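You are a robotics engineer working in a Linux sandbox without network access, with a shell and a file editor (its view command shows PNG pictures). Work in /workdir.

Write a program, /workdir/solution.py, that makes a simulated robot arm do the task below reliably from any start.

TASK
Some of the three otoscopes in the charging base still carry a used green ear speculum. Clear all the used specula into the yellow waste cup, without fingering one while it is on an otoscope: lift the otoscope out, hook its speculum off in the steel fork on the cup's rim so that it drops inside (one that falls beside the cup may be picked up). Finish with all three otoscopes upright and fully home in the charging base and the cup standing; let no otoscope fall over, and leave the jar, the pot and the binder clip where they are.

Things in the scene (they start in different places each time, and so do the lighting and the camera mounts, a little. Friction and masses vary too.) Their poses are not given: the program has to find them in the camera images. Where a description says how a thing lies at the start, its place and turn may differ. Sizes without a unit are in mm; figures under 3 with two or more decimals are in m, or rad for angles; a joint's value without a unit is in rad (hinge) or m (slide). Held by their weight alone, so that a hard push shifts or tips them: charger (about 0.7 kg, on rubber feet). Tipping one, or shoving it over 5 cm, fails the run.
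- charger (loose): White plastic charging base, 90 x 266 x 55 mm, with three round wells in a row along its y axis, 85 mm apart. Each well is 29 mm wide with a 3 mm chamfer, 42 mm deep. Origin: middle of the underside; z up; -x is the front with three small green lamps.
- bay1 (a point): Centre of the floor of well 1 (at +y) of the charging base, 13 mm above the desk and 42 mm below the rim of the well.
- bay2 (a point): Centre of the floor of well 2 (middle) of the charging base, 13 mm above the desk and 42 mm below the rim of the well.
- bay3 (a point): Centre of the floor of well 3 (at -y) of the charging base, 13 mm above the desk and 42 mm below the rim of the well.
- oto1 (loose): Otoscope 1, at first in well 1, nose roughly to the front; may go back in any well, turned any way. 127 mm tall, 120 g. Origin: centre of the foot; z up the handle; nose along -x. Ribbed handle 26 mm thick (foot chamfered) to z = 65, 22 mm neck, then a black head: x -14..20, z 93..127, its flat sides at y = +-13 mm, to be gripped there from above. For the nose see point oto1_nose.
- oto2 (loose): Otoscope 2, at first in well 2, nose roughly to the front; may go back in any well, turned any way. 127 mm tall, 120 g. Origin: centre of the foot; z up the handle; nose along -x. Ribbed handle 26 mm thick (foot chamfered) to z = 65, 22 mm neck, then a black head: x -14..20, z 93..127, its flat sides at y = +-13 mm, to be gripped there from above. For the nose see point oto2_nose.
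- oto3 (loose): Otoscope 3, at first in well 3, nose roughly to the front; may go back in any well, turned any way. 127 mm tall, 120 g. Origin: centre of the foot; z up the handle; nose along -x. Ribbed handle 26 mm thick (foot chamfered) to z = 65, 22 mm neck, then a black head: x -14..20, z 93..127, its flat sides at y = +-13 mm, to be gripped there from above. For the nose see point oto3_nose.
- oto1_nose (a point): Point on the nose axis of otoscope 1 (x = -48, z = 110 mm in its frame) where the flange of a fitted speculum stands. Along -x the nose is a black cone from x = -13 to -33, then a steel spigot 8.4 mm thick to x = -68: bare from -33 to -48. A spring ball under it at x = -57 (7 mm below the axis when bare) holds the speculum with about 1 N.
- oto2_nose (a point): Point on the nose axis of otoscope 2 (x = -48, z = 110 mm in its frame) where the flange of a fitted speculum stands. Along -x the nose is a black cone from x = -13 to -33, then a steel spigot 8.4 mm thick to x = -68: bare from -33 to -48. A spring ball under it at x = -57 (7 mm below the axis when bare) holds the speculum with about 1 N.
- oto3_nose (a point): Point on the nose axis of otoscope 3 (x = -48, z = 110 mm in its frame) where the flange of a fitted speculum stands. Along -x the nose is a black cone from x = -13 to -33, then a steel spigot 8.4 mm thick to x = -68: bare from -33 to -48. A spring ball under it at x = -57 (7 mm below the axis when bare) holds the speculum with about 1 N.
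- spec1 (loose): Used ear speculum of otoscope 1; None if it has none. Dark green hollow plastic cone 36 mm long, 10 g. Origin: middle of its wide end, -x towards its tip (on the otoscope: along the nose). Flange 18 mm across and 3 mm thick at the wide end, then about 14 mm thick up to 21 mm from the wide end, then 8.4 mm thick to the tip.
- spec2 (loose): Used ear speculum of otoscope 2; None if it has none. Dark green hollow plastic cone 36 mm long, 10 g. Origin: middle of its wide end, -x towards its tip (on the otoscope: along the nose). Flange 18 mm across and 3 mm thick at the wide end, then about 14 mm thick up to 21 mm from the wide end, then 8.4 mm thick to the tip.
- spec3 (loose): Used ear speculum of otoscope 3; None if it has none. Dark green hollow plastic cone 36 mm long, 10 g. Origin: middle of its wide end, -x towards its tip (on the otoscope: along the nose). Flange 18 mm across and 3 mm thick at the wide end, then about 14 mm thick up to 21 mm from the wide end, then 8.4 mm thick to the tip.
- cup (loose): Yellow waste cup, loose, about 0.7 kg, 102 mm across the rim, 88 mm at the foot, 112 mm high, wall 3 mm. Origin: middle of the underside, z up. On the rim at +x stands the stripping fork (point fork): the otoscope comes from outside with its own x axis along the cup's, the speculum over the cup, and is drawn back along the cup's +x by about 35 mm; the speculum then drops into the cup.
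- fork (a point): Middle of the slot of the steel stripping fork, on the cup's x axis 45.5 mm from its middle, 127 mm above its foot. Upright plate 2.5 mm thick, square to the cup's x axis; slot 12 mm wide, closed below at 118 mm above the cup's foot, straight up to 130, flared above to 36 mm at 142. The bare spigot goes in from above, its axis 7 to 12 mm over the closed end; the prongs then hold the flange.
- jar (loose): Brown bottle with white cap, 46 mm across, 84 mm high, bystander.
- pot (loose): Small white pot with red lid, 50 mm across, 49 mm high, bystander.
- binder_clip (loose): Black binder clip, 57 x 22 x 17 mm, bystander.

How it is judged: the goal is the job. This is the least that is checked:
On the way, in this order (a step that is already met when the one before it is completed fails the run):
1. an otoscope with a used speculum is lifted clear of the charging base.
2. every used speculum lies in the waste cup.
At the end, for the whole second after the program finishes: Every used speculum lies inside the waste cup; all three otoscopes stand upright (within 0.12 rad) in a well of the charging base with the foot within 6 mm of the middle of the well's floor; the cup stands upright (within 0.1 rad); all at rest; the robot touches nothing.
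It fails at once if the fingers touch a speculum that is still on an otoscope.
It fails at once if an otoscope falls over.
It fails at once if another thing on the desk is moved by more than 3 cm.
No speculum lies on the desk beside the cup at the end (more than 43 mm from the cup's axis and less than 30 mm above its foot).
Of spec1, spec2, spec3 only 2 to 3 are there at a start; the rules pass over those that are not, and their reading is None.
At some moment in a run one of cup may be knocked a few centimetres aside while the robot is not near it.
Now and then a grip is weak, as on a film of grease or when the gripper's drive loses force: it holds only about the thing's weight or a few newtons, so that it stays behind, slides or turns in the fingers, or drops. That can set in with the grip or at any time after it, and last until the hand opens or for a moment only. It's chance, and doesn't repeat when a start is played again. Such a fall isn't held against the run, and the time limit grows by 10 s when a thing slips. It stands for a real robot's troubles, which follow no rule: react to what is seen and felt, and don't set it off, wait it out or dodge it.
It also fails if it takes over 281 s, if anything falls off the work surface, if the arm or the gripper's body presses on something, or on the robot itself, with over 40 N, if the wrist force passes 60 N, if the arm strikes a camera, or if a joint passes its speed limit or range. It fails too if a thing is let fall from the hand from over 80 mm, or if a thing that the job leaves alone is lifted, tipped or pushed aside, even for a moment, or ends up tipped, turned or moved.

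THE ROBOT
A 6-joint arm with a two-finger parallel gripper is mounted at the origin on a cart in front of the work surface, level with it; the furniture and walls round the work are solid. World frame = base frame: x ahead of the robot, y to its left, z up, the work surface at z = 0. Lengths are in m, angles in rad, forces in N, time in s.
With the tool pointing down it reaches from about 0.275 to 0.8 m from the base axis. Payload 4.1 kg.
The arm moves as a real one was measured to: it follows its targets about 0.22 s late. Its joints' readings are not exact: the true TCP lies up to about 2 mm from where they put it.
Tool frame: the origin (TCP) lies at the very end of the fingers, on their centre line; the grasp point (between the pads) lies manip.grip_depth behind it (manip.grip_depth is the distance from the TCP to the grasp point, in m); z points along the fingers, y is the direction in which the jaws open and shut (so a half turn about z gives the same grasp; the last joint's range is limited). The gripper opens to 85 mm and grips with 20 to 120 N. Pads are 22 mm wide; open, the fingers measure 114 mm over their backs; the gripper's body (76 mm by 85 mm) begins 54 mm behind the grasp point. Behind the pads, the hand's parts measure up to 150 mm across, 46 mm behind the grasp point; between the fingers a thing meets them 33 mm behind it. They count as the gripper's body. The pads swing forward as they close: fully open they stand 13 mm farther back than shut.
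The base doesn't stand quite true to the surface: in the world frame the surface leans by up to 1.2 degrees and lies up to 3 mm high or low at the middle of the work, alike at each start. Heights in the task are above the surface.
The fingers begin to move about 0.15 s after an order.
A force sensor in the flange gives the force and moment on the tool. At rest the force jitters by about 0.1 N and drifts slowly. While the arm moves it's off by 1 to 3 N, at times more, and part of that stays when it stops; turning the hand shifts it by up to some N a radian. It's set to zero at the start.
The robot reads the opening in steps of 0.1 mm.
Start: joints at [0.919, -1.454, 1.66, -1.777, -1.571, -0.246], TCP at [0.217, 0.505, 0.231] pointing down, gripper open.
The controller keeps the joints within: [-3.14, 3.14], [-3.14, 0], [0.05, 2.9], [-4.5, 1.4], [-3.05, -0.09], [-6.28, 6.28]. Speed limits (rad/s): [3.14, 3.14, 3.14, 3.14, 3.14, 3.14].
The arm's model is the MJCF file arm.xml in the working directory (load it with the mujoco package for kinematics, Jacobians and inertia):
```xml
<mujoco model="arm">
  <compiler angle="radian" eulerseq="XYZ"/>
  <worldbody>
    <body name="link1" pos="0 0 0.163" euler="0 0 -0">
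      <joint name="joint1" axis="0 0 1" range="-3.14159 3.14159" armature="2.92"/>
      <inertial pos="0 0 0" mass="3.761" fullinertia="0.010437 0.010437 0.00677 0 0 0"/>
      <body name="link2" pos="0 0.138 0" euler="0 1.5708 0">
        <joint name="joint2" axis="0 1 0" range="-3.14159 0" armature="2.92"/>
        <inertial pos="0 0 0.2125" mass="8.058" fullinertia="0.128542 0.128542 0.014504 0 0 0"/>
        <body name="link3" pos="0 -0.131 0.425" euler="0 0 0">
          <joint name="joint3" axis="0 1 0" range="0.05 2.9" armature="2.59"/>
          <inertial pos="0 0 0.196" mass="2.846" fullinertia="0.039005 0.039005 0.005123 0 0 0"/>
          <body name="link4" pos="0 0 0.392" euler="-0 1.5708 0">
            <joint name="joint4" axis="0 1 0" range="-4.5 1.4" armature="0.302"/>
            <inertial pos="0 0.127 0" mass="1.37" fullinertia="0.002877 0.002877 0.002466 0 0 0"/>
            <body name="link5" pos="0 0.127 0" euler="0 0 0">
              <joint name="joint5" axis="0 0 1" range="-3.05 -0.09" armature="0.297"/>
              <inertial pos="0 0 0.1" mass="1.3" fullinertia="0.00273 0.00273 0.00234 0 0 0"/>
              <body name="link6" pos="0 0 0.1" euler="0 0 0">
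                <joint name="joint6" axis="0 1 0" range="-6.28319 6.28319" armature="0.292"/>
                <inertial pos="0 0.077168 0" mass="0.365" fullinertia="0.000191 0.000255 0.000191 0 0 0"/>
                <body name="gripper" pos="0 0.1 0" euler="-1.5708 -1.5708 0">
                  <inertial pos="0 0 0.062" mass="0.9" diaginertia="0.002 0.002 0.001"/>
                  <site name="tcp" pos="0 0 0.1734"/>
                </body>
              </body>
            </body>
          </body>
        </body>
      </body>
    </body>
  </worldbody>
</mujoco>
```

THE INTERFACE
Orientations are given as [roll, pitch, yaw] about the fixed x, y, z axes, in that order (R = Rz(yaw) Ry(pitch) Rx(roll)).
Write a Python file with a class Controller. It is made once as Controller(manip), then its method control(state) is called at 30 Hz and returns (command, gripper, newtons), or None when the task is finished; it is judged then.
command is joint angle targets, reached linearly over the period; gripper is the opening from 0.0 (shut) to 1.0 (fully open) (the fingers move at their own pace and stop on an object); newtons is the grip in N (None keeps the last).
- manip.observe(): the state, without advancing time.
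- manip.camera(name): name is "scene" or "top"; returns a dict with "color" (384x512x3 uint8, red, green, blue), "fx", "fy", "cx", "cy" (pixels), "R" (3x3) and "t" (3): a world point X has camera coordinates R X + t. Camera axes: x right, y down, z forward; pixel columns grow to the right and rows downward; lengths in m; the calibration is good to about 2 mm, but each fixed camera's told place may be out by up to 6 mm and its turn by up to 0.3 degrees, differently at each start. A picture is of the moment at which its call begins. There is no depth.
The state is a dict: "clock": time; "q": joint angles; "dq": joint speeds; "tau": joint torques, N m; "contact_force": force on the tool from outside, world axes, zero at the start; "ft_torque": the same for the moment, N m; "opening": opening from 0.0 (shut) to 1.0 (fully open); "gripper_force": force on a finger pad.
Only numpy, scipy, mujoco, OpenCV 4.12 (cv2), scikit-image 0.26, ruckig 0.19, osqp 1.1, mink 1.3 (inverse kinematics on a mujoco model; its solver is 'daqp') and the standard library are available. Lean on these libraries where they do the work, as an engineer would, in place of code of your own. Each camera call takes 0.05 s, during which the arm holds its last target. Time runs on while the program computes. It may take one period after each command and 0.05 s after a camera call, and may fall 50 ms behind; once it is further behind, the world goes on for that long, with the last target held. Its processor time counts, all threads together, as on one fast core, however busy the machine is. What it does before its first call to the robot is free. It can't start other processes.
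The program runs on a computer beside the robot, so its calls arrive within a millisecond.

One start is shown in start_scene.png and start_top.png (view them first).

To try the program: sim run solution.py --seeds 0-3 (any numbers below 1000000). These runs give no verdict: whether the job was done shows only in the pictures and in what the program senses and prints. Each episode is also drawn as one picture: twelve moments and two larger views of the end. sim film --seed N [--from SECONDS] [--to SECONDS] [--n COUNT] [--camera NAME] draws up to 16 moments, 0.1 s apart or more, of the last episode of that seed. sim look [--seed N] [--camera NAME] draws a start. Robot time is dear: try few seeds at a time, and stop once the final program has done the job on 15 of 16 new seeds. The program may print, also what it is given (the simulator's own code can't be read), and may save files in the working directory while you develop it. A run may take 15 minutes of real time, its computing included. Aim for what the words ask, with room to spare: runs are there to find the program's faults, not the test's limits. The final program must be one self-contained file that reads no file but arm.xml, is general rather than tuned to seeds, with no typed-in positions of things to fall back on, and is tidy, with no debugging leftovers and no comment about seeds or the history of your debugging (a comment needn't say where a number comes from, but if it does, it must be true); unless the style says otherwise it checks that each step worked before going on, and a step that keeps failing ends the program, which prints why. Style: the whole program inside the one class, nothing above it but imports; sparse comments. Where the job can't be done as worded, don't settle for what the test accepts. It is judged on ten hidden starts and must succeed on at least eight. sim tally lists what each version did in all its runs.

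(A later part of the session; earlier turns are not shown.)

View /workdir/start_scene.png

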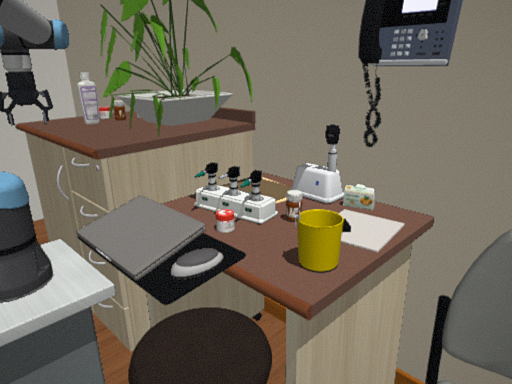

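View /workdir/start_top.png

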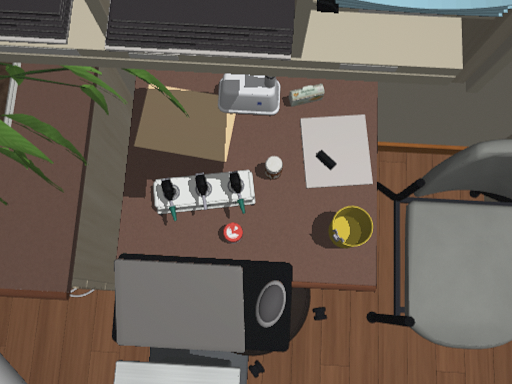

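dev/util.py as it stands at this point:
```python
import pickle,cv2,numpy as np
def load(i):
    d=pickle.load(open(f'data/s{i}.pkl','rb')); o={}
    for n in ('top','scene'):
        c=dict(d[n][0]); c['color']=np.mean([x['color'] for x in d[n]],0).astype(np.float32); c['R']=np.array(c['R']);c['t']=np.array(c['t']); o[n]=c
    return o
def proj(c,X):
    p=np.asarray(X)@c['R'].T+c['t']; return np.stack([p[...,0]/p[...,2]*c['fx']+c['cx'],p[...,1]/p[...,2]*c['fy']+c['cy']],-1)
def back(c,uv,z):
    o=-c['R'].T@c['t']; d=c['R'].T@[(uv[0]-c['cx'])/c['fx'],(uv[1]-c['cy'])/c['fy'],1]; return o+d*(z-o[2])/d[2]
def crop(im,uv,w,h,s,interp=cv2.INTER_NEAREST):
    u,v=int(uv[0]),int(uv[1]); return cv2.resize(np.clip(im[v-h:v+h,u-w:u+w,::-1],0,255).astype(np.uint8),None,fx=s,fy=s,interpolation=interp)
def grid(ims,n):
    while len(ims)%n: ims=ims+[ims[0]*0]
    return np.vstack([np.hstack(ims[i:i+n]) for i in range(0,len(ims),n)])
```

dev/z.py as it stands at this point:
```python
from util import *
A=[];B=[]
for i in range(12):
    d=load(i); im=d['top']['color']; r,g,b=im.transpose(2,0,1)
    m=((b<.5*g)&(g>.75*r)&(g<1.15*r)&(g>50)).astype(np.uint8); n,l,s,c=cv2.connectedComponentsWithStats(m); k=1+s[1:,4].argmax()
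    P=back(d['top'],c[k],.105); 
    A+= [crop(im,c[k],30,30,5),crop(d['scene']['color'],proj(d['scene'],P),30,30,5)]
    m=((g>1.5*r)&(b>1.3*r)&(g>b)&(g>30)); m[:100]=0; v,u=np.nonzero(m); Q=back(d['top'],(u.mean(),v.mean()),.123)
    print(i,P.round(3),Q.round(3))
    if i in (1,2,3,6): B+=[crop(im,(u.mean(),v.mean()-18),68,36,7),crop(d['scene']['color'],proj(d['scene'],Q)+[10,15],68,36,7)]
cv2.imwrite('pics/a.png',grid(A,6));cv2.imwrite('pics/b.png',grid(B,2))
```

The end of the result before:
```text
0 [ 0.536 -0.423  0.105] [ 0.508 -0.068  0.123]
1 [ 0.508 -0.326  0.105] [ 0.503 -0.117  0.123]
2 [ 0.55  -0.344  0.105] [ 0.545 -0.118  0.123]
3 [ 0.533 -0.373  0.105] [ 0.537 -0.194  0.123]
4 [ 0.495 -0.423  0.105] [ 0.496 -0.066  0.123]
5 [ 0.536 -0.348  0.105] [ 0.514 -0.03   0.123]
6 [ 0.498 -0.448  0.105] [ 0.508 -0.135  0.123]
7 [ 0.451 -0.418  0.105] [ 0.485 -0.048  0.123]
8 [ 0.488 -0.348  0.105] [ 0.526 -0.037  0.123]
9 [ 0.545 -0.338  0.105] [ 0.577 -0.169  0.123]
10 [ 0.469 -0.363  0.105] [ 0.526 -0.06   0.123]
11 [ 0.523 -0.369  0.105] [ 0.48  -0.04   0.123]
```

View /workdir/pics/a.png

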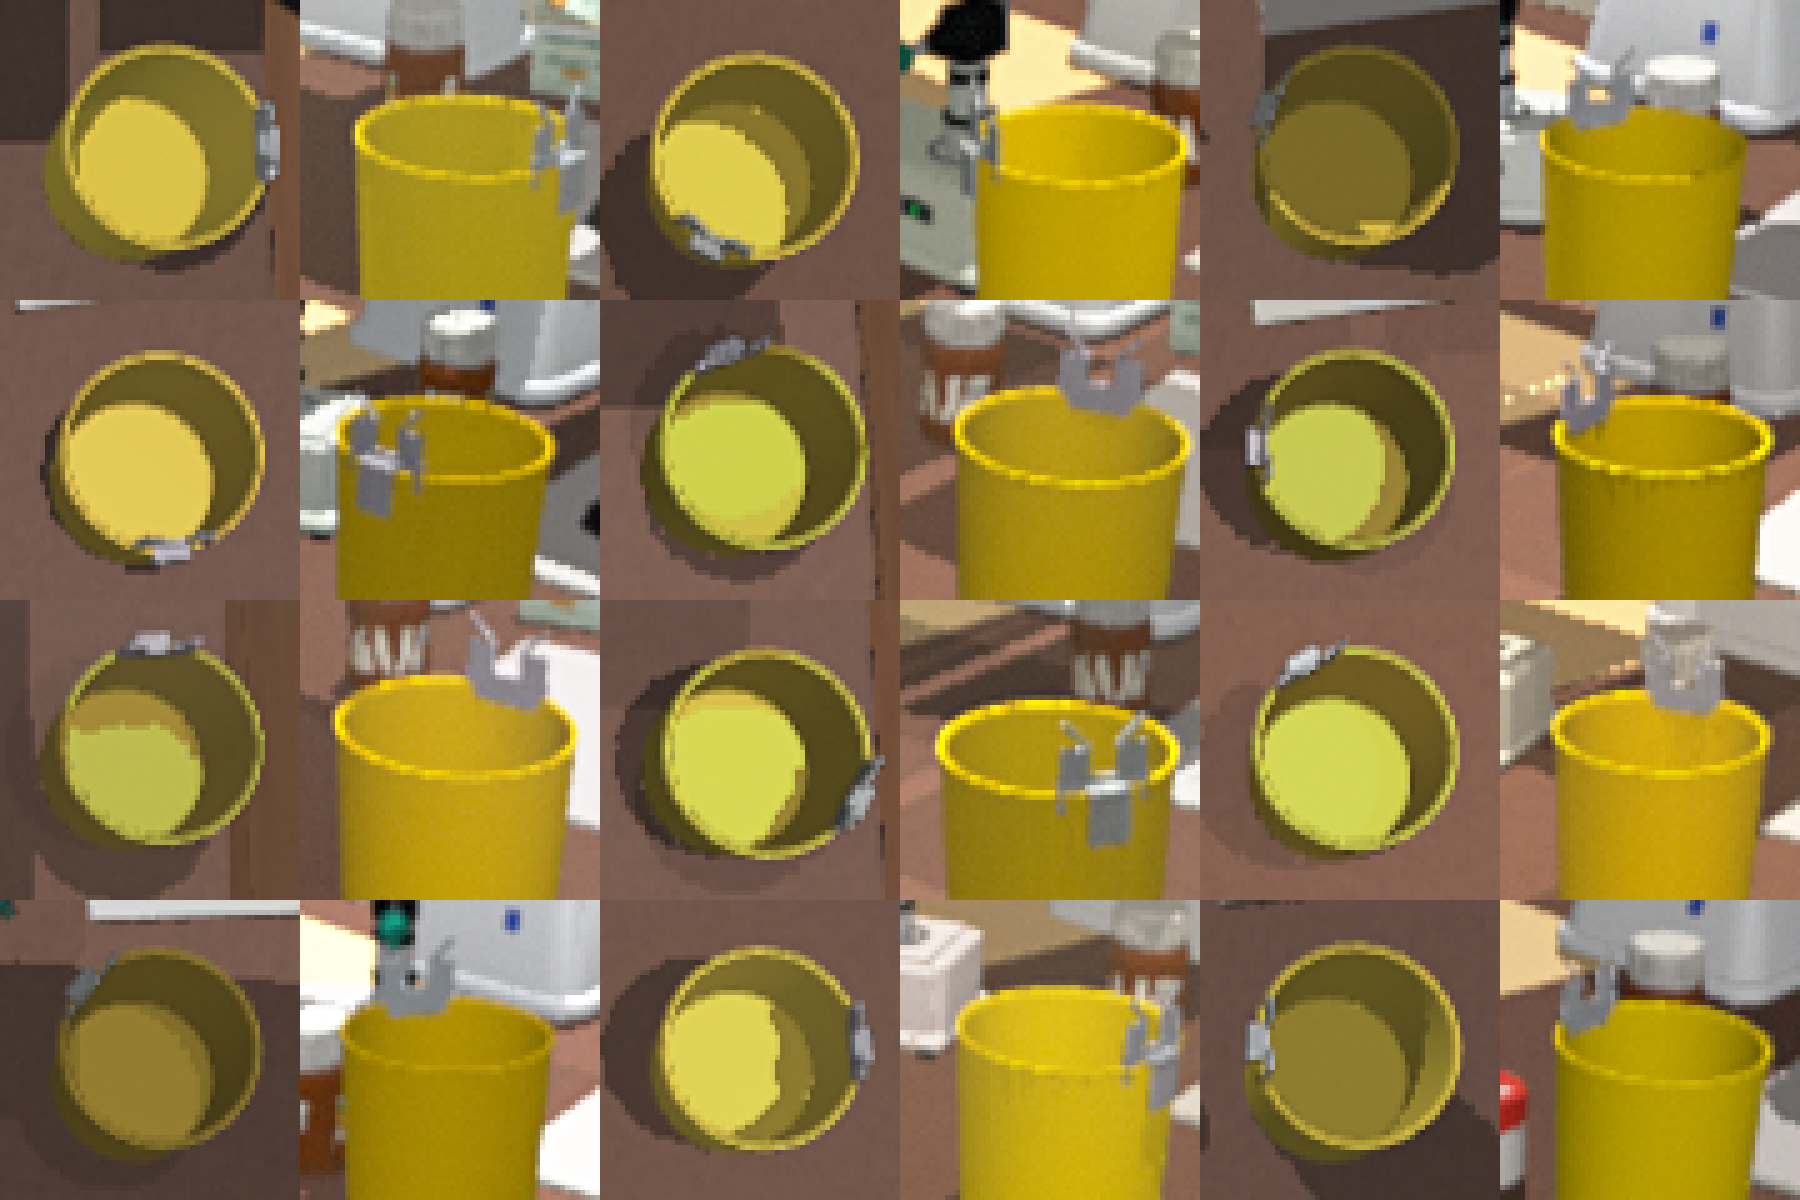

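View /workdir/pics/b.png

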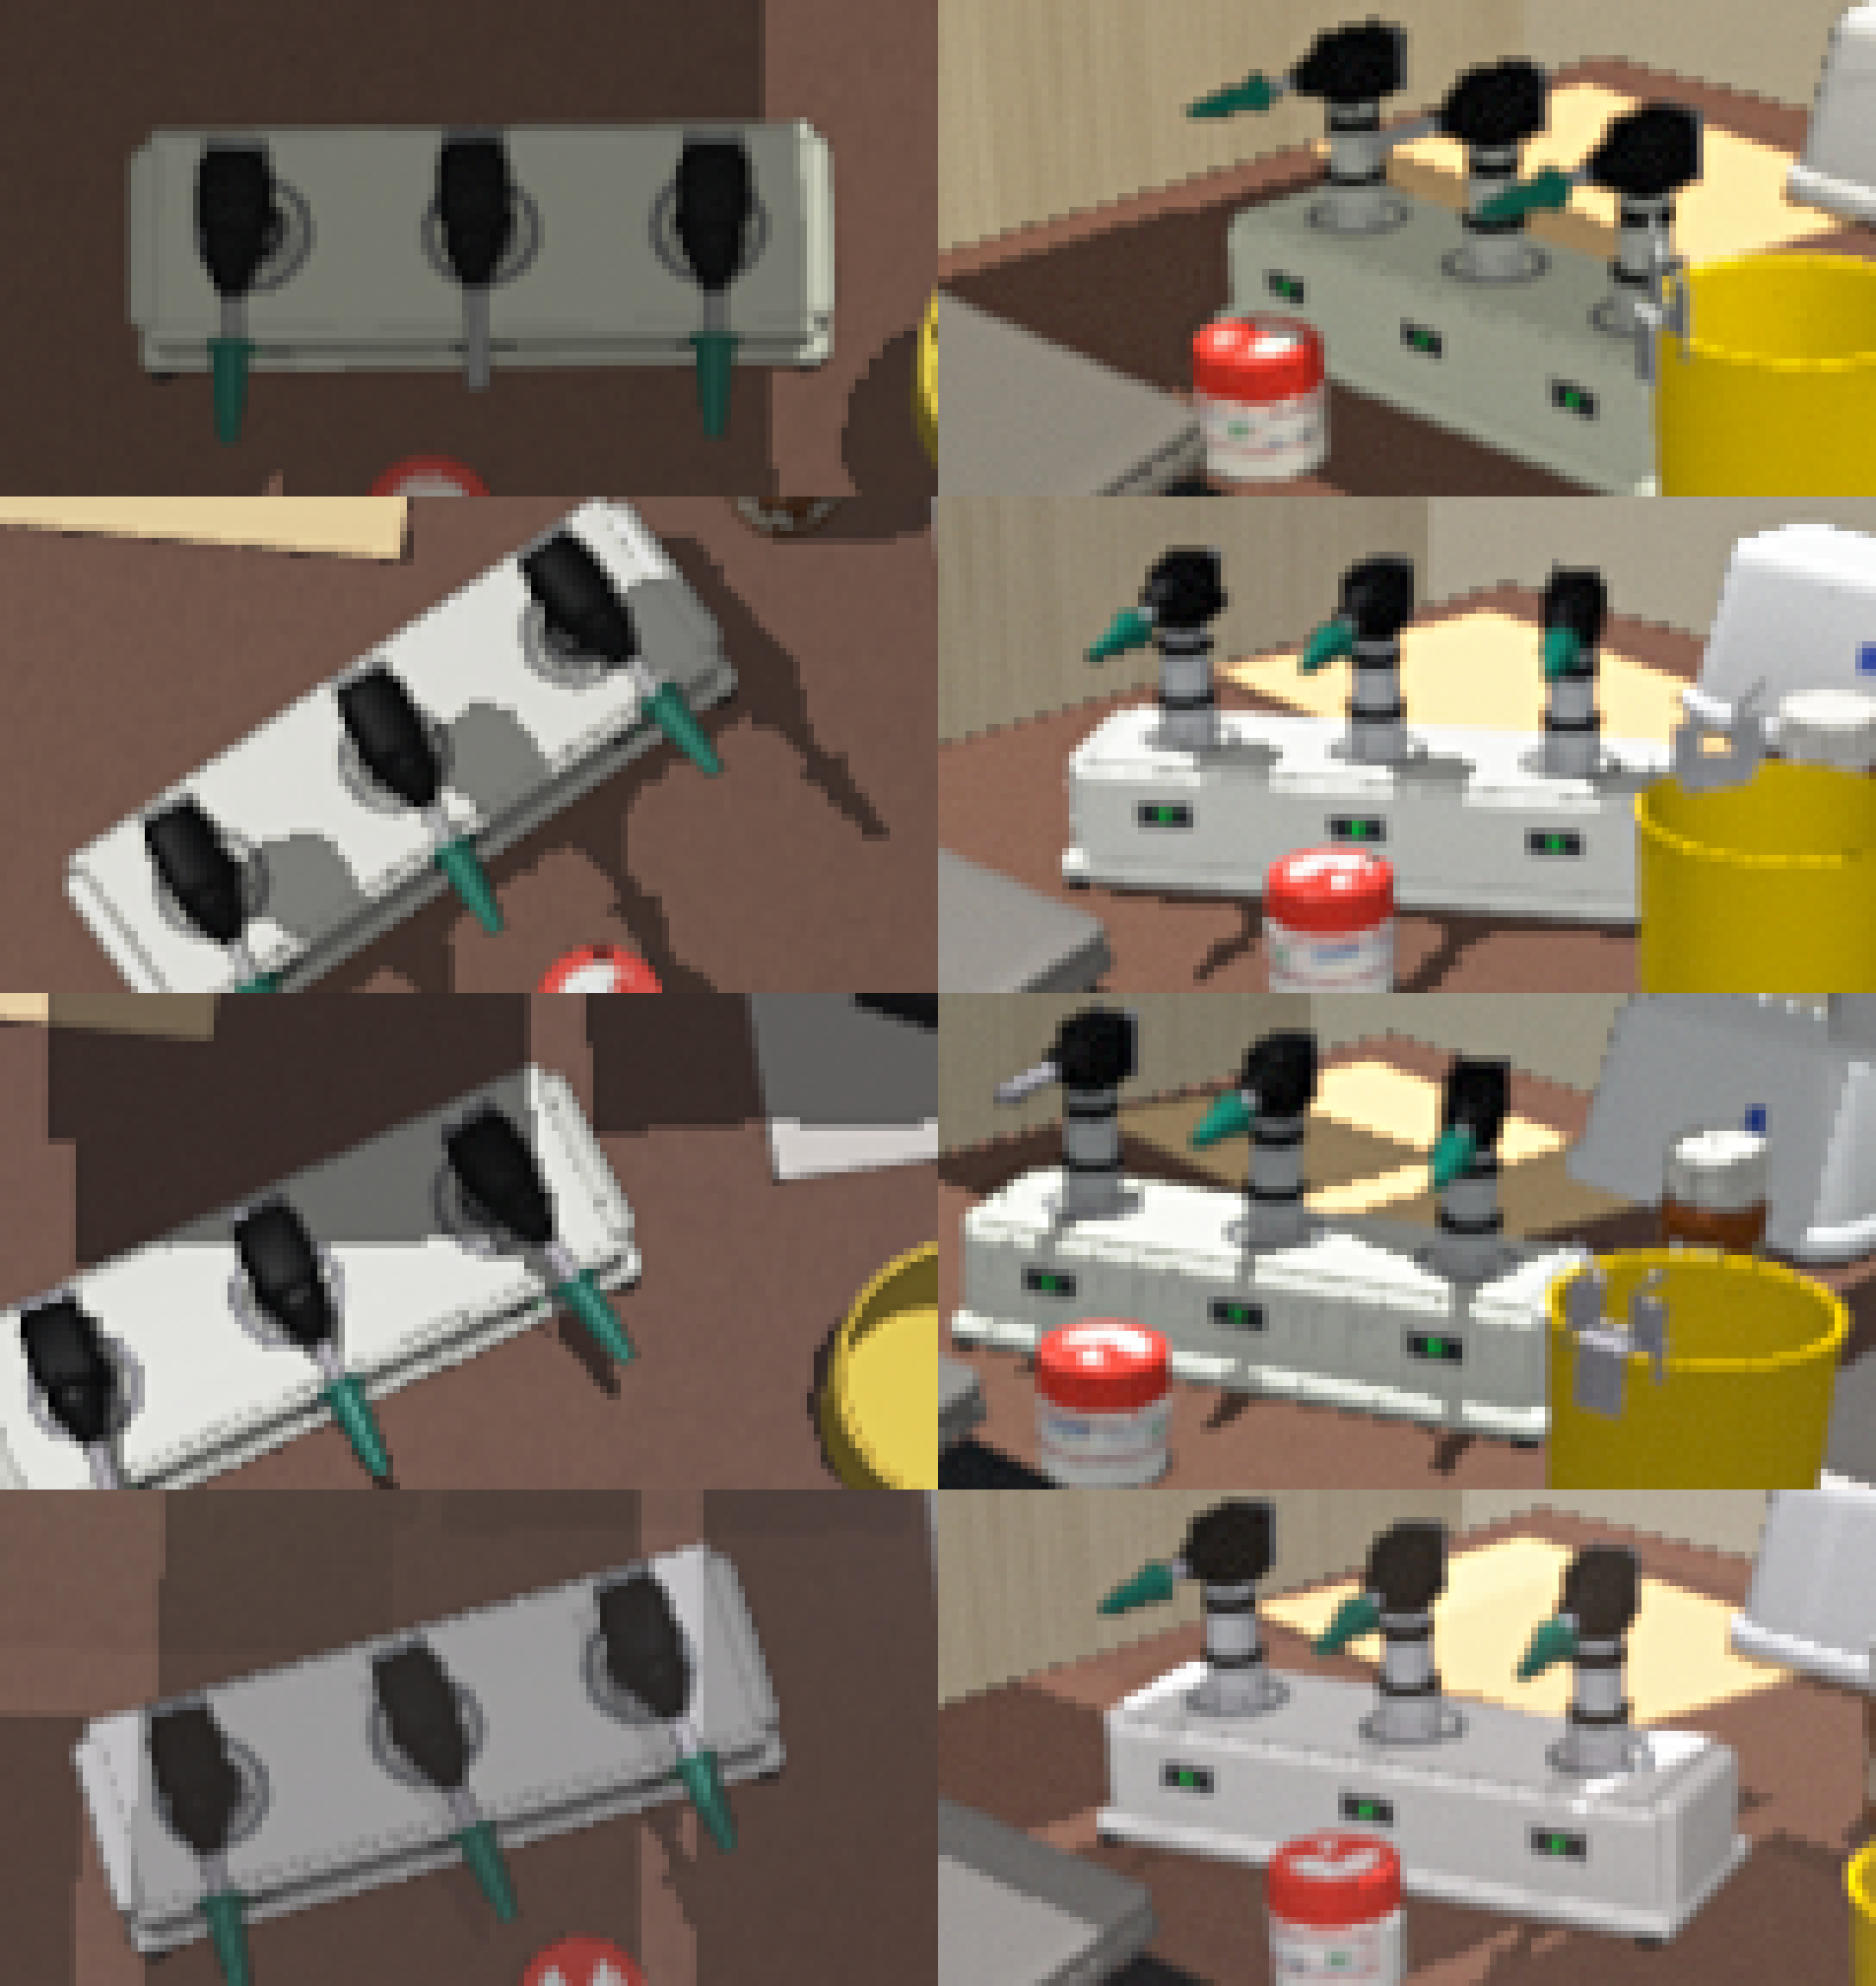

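```bash
cd /workdir; cat > dev/z.py <<'E'
from util import *
d=load(0)
cv2.imwrite('pics/a.png',np.hstack([cv2.resize(d[n]['color'][...,::-1].astype(np.uint8),None,fx=2,fy=2,interpolation=cv2.INTER_CUBIC) for n in d]))
E
python dev/z.py; python - <<'E'
import mink,inspect,ruckig
print(inspect.signature(mink.solve_ik),inspect.signature(mink.FrameTask.__init__))
E
```

View /workdir/pics/a.png

```text
(configuration: mink.configuration.Configuration, tasks: Sequence[mink.tasks.task.BaseTask], dt: float, solver: str, damping: float = 1e-12, safety_break: bool = False, limits: Optional[Sequence[mink.limits.limit.Limit]] = None, constraints: Optional[Sequence[mink.tasks.task.Task]] = None, **kwargs) -> numpy.ndarray (self, frame_name: 'str | int', frame_type: 'str', position_cost: 'npt.ArrayLike', orientation_cost: 'npt.ArrayLike', gain: 'float' = 1.0, lm_damping: 'float' = 0.0)
```

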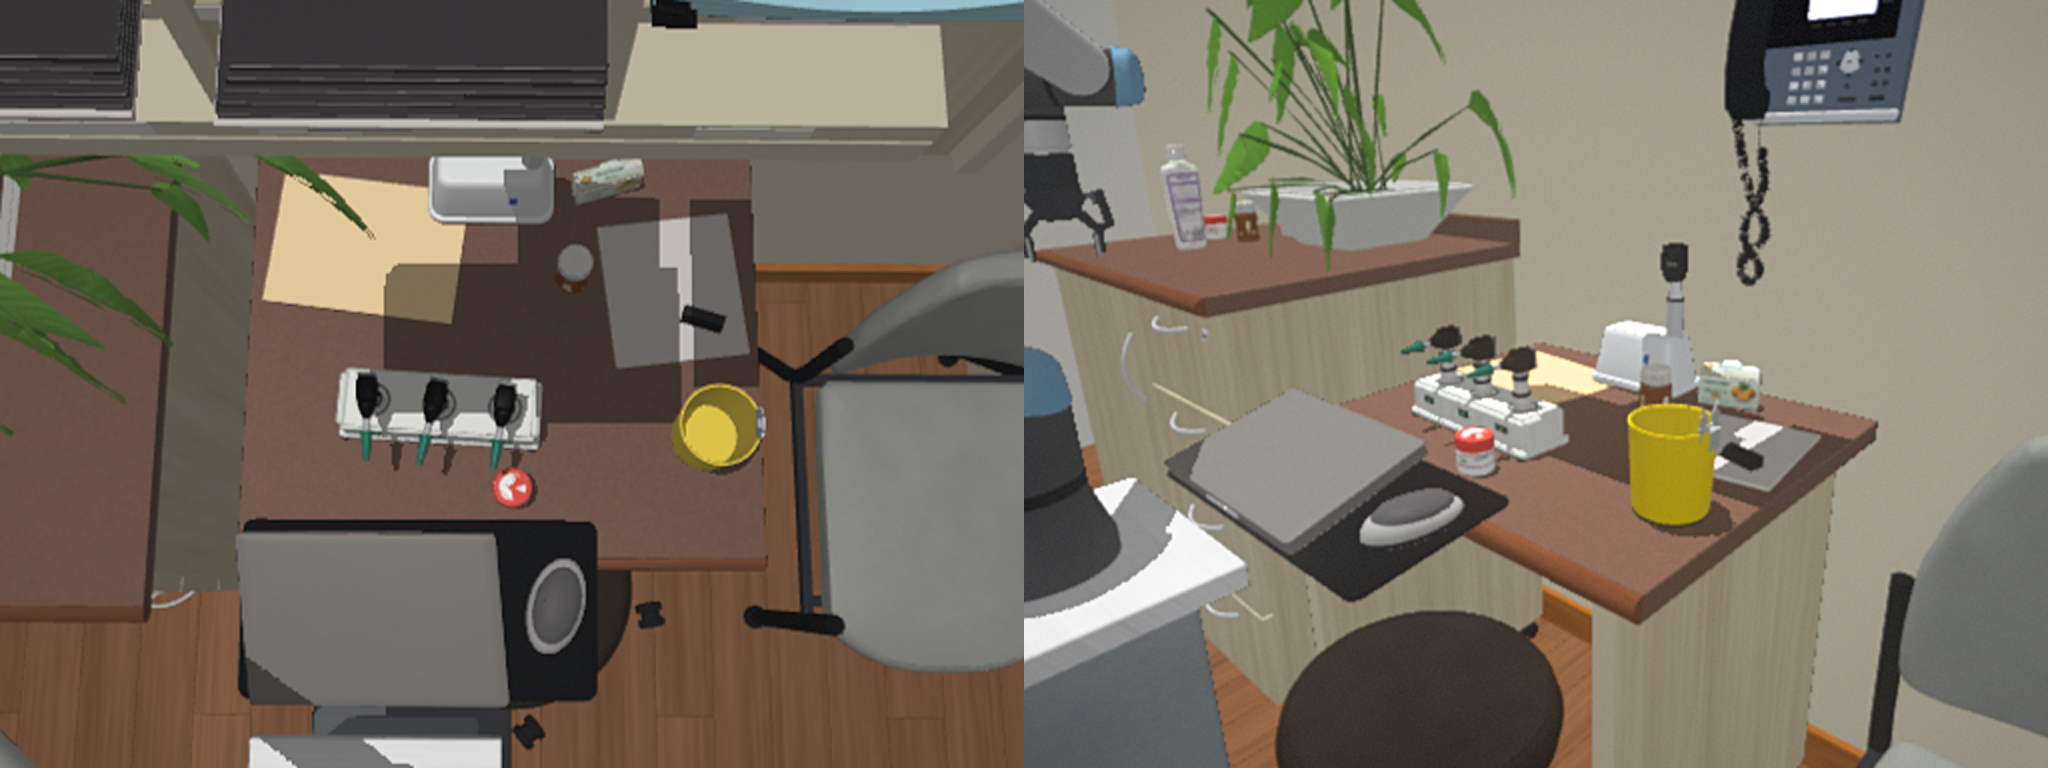

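```bash
cd /workdir; cat >> dev/util.py <<'E'
def tri(d,a,b):
    A=np.zeros((3,3));B=np.zeros(3)
    for c,uv in ((d['top'],a),(d['scene'],b)):
        o=-c['R'].T@c['t']; r=c['R'].T@[(uv[0]-c['cx'])/c['fx'],(uv[1]-c['cy'])/c['fy'],1]; r/=np.linalg.norm(r); M=np.eye(3)-np.outer(r,r);A+=M;B+=M@o
    return np.linalg.solve(A,B)
E
cat > dev/z.py <<'E'
from util import *
d=load(0)
for n,a,b in [('counter',(148,610),(1205,303)),('laptop far r',(495,535),(1425,440)),('laptop near r',(508,705),(1292,543)),('leaf',(372,235),(1513,195)),('desk fr',(765,562),(1640,605)),('mousepad',(596,525),(1505,497))]:
    a=np.array(a)/2;b=(np.array(b)-[1024,0])/2;X=tri(d,a,b);print(n,X.round(3),(proj(d['scene'],X)-b).round(1))
for z in (.5,.6,.7,.8): print(back(d['top'],(250,78),z))
E
python dev/z.py
```

```text
counter [0.314 0.233 0.2  ] [-0.2 -0. ]
laptop far r [ 0.404 -0.15   0.058] [ 0.3 -0. ]
laptop near r [ 0.196 -0.168  0.008] [-1.1  0.1]
leaf [ 0.704 -0.021  0.335] [-0.2  0. ]
desk fr [ 0.375 -0.506 -0.009] [-0.1  0. ]
mousepad [ 0.419 -0.28   0.015] [ 1.  -0.2]
[ 0.72003614 -0.15556091  0.5       ]
[ 0.67600915 -0.15563458  0.6       ]
[ 0.63198216 -0.15570826  0.7       ]
[ 0.58795517 -0.15578193  0.8       ]
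```

```bash
cd /workdir; cat > dev/motion.txt <<'E'
    def __init__(self, manip):
        self.manip = manip
        self.model = mujoco.MjModel.from_xml_path("arm.xml")
        self.config = mink.Configuration(self.model)
        self.ik_task = mink.FrameTask("tcp", "site", position_cost=1.0, orientation_cost=0.3)
        self.ik_limits = [mink.ConfigurationLimit(self.model)]
        self.state = manip.observe()
        self.q = np.array(self.state["q"])
        self.target = self.fk(self.q)
        self.opening, self.newtons = 1.0, 40.0
        self.program = self.run()

    def control(self, state):
        self.state = state
        try:
            next(self.program)
        except StopIteration:
            return None
        return self.q, self.opening, self.newtons

    @staticmethod
    def pose(p=(0, 0, 0), roll=0.0, pitch=0.0, yaw=0.0):
        T = np.eye(4)
        T[:3, :3] = Rotation.from_euler("xyz", [roll, pitch, yaw]).as_matrix()
        T[:3, 3] = p
        return T

    def fk(self, q):
        self.config.update(q)
        return self.config.get_transform_frame_to_world("tcp", "site").as_matrix()

    def ik(self, T, q):
        self.config.update(q)
        self.ik_task.set_target(mink.SE3.from_matrix(T))
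        for _ in range(30):
            if np.abs(self.ik_task.compute_error(self.config)).max() < 2e-5:
                return self.config.q
            step = mink.solve_ik(self.config, [self.ik_task], 1.0, "daqp", 1e-7, limits=self.ik_limits)
            self.config.integrate_inplace(step, 1.0)
        raise RuntimeError("out of reach")

    def line(self, goal, speed=0.25):
        start = self.target
        shift = goal[:3, 3] - start[:3, 3]
        turn = Rotation.from_matrix(goal[:3, :3] @ start[:3, :3].T).as_rotvec()
        n = int(30*1.6*max(np.linalg.norm(shift)/speed, np.linalg.norm(turn)/1.2, .3))
        for s in np.linspace(0,1,n+1)[1:]:
            s=s*s*(3-2*s)
            T=np.eye(4); T[:3,:3]=Rotation.from_rotvec(turn*s).as_matrix()@start[:3,:3]; T[:3,3]=start[:3,3]+s*shift
            self.target=T; self.q=self.ik(T,self.q)
            yield

    def wait(self, t):
        for _ in range(int(t*30)): yield
E
(cat <<'E'
import numpy as np, mujoco, mink, pickle
from scipy.spatial.transform import Rotation
class Controller:
E
cat dev/motion.txt; cat <<'E'
    def snap(s):
        yield from s.wait(1.0)
        o={}
        for n in ('top','scene'):
            cs=[s.manip.camera(n) for _ in range(3)]; c=dict(cs[0]); c['color']=np.mean([x['color'] for x in cs],0).astype(np.float32); o[n]=c
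        o['T']=s.fk(s.state['q']); o['st']=s.state; s.log.append(o); print(s.state['clock'],(o['T']-s.target)[:3,3].round(4),s.state['q'].round(2),s.state['contact_force'].round(2),s.state['opening'])
    def run(s):
        s.log=[]; print(s.target.round(3))
        yield from s.snap()
        T=s.target.copy(); T[2,3]=.32
        yield from s.line(T)
        yield from s.line(s.pose((.36,.05,.32),np.pi,0,np.pi))
        for p,tilt,yaw,op in [((.52,-.05,.2),0,0,1),((.52,-.05,.2),0,1.57,1),((.55,-.05,.2),.8,0,1),((.55,-.05,.2),.8,0,0),((.55,-.35,.2),.8,-.5,0),((.55,-.35,.2),.8,-.5,1),((.5,-.38,.2),0,-.5,1),((.5,-.38,.2),0,.7,1),((.5,-.38,.2),0,.7,0.3),((.5,-.38,.2),0,.7,0),((.25,-.48,.3),0,.78,0),((.25,-.48,.3),0,.78,1),((.25,-.48,.3),0,-.78,1),((.25,-.48,.3),0,-.78,0)]:
            s.opening=op
            yield from s.line(s.pose(p,np.pi,tilt,np.pi+yaw))
            yield from s.snap()
        pickle.dump(s.log,open('data/ex.pkl','wb'))
E
) > dev/ex.py; sim run dev/ex.py --seeds 0
cat > dev/z.py <<'E'
from util import *
L=pickle.load(open('data/ex.pkl','rb'))[1:];A=[]
for d in L:
    for n in('top','scene'):
        uv=proj(d[n],d['T'][:3,3]); im=crop(np.pad(d[n]['color'],((60,60),(60,60),(0,0))),uv+60,50,50,3); cv2.circle(im,(151,151),2,(0,0,255),-1);A.append(im)
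cv2.imwrite('pics/a.png',grid(A,6))
E
python dev/z.py
```

View /workdir/pics/a.png

```text
seed 0: stopped at 40.07 s: the program stopped with an error, or used up its computing time (40.07 s)
  peaks (forces smoothed over 0.04 s; joint_speed as a share of its limit): {'wrist_N': 0.93, 'joint_speed': 0.54}
  printed:
    Traceback (most recent call last):
      File "/workdir/dev/ex.py", line 19, in control
        next(self.program)
        ~~~~^^^^^^^^^^^^^^
      File "/workdir/dev/ex.py", line 74, in run
        pickle.dump(s.log,open('data/ex.pkl','wb'))
        ~~~~~~~~~~~^^^^^^^^^^^^^^^^^^^^^^^^^^^^^^^^
    OSError: [Errno 27] File too large
    [[ 0.395  0.919 -0.     0.217]
     [ 0.919 -0.395 -0.     0.505]
     [-0.     0.    -1.     0.231]
     [ 0.     0.     0.     1.   ]]
    1.0 [ 0. -0. -0.] [ 0.92 -1.45  1.66 -1.78 -1.57 -0.25] [ 0.04 -0.03 -0.15] 0.9998360655737705
    7.3 [ 0. -0.  0.] [-0.36 -1.5   1.79 -1.86 -1.57 -3.5 ] [-6.38 -5.53  0.07] 0.9998360655737705
    10.6667 [-0. -0.  0.] [-0.36 -1.5   1.79 -1.86 -1.57 -5.07] [-0.07 -9.67  0.4 ] 0.9998360655737705
    14.2333 [ 0. -0.  0.] [-0.52 -1.65  2.39 -3.03 -1.2  -3.52] [-4.61 -6.25 -3.11] 0.9998360655737705
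    16.0 [-0. -0. -0.] [-0.52 -1.65  2.39 -3.03 -1.2  -3.52] [-4.39 -6.15 -3.31] 0.0
    19.2 [-0.  0. -0.] [-0.89 -1.4   2.13 -3.06 -1.29 -3.42] [-4.08 -4.22 -3.46] 0.0
    20.9667 [-0. -0.  0.] [-0.89 -1.4   2.13 -3.06 -1.29 -3.42] [-4.22 -4.03 -3.62] 0.9998360655737705
    23.3 [ 0.  0. -0.] [-0.86 -1.25  1.49 -1.81 -1.57 -3.51] [-5.44 -3.25 -0.12] 0.9998360655737705
    26.2 [-0. -0. -0.] [-0.86 -1.25  1.49 -1.81 -1.57 -4.71] [-4.04 -8.96  0.13] 0.9998360655737705
    27.9667 [-0.  0. -0.] [-0.86 -1.25  1.49 -1.81 -1.57 -4.71] [-4.   -9.01 -0.05] 0.3003512880562061
    29.7333 [ 0. -0.  0.] [-0.86 -1.25  1.49 -1.81 -1.57 -4.71] [-3.68 -8.89  0.42] 0.0
    32.8667 [-0.  0. -0.] [-1.34 -1.49  1.53 -1.6  -1.57 -5.26] [-3.09 -8.95  0.08] 0.0
    34.6333 [ 0. -0.  0.] [-1.34 -1.49  1.53 -1.6  -1.57 -5.26] [-3.58 -9.02 -0.06] 0.9998360655737705
    38.0 [-0. -0. -0.] [-1.34 -1.49  1.53 -1.6  -1.57 -3.7 ] [-4.72 -2.46  0.1 ] 0.9998360655737705
    39.7667 [0. 0. 0.] [-1.34 -1.49  1.53 -1.6  -1.57 -3.7 ] [-5.06 -2.31 -0.05] 0.0
seed 0 drawn, picture: /workdir/pics/film_13_0.png
1 run
Traceback (most recent call last):
  File "/workdir/dev/z.py", line 2, in <module>
    L=pickle.load(open('data/ex.pkl','rb'))[1:];A=[]
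      ~~~~~~~~~~~^^^^^^^^^^^^^^^^^^^^^^^^^^
_pickle.UnpicklingError: pickle data was truncated
```

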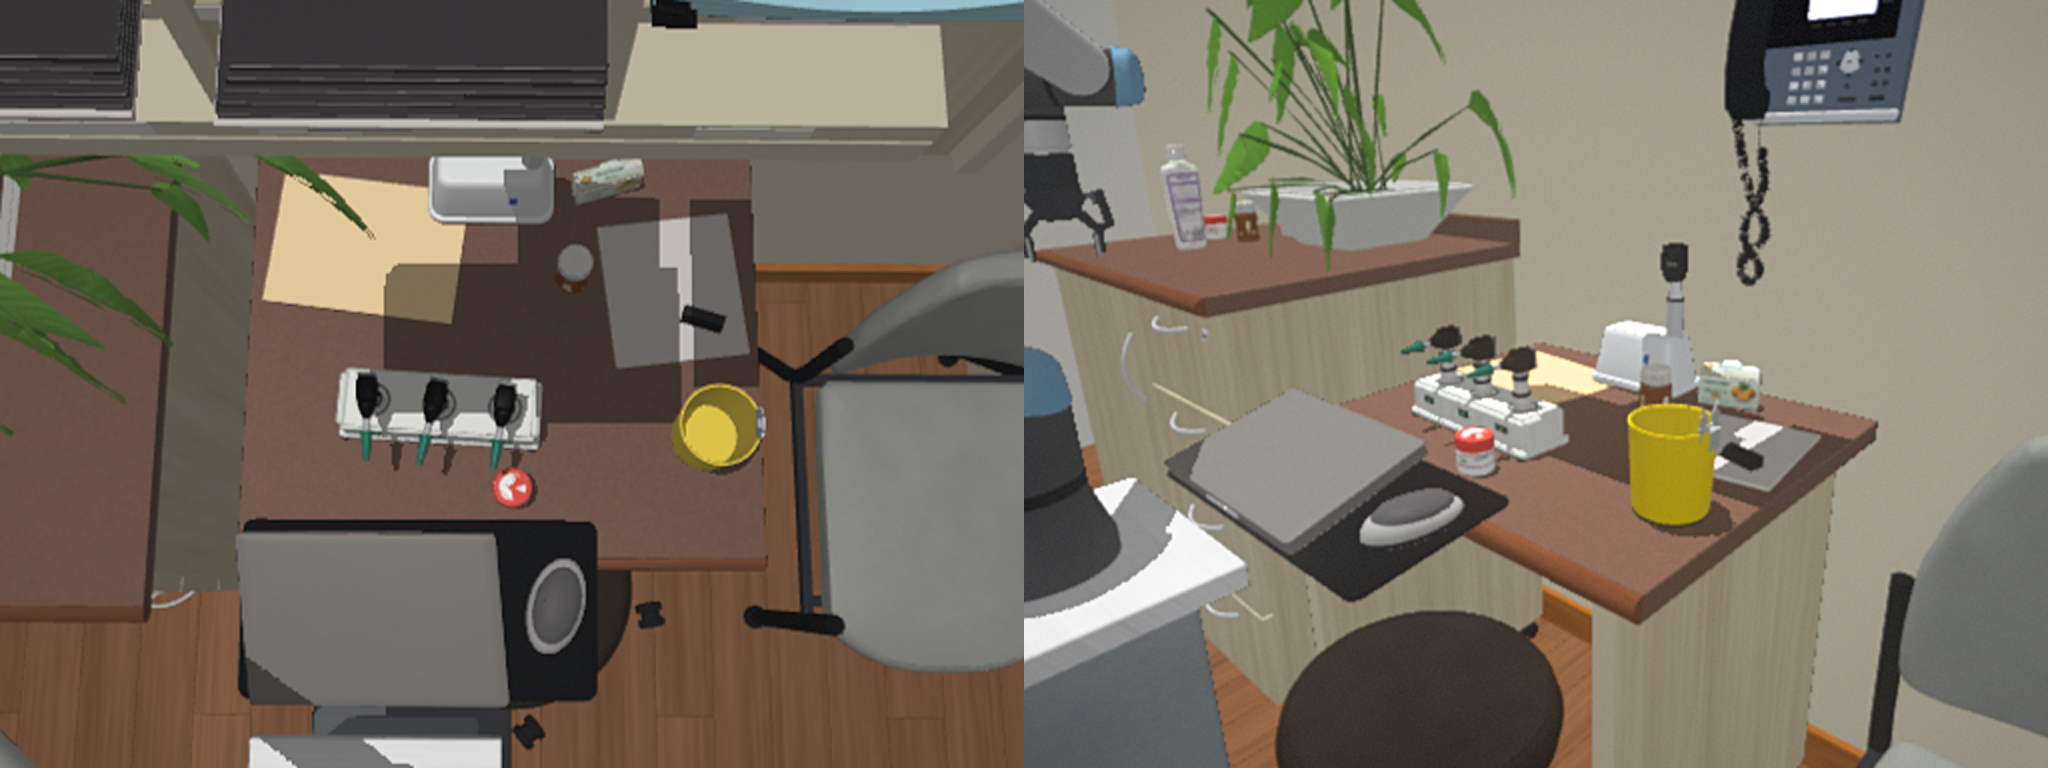

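```bash
cd /workdir; sed -i 's/astype(np.float32); o\[n\]=c/round().astype(np.uint8); o[n]=c/; s/np.pi,0,np.pi))/np.pi,0,0))/; s/np.pi,tilt,np.pi+yaw/np.pi,-tilt,yaw/' dev/ex.py; sim run dev/ex.py --seeds 0 | head -3; python dev/z.py
```

View /workdir/pics/a.png

```text
seed 0: ran (41.4 s)
  peaks (forces smoothed over 0.04 s; joint_speed as a share of its limit): {'wrist_N': 0.93, 'joint_speed': 0.52}
  printed:
```

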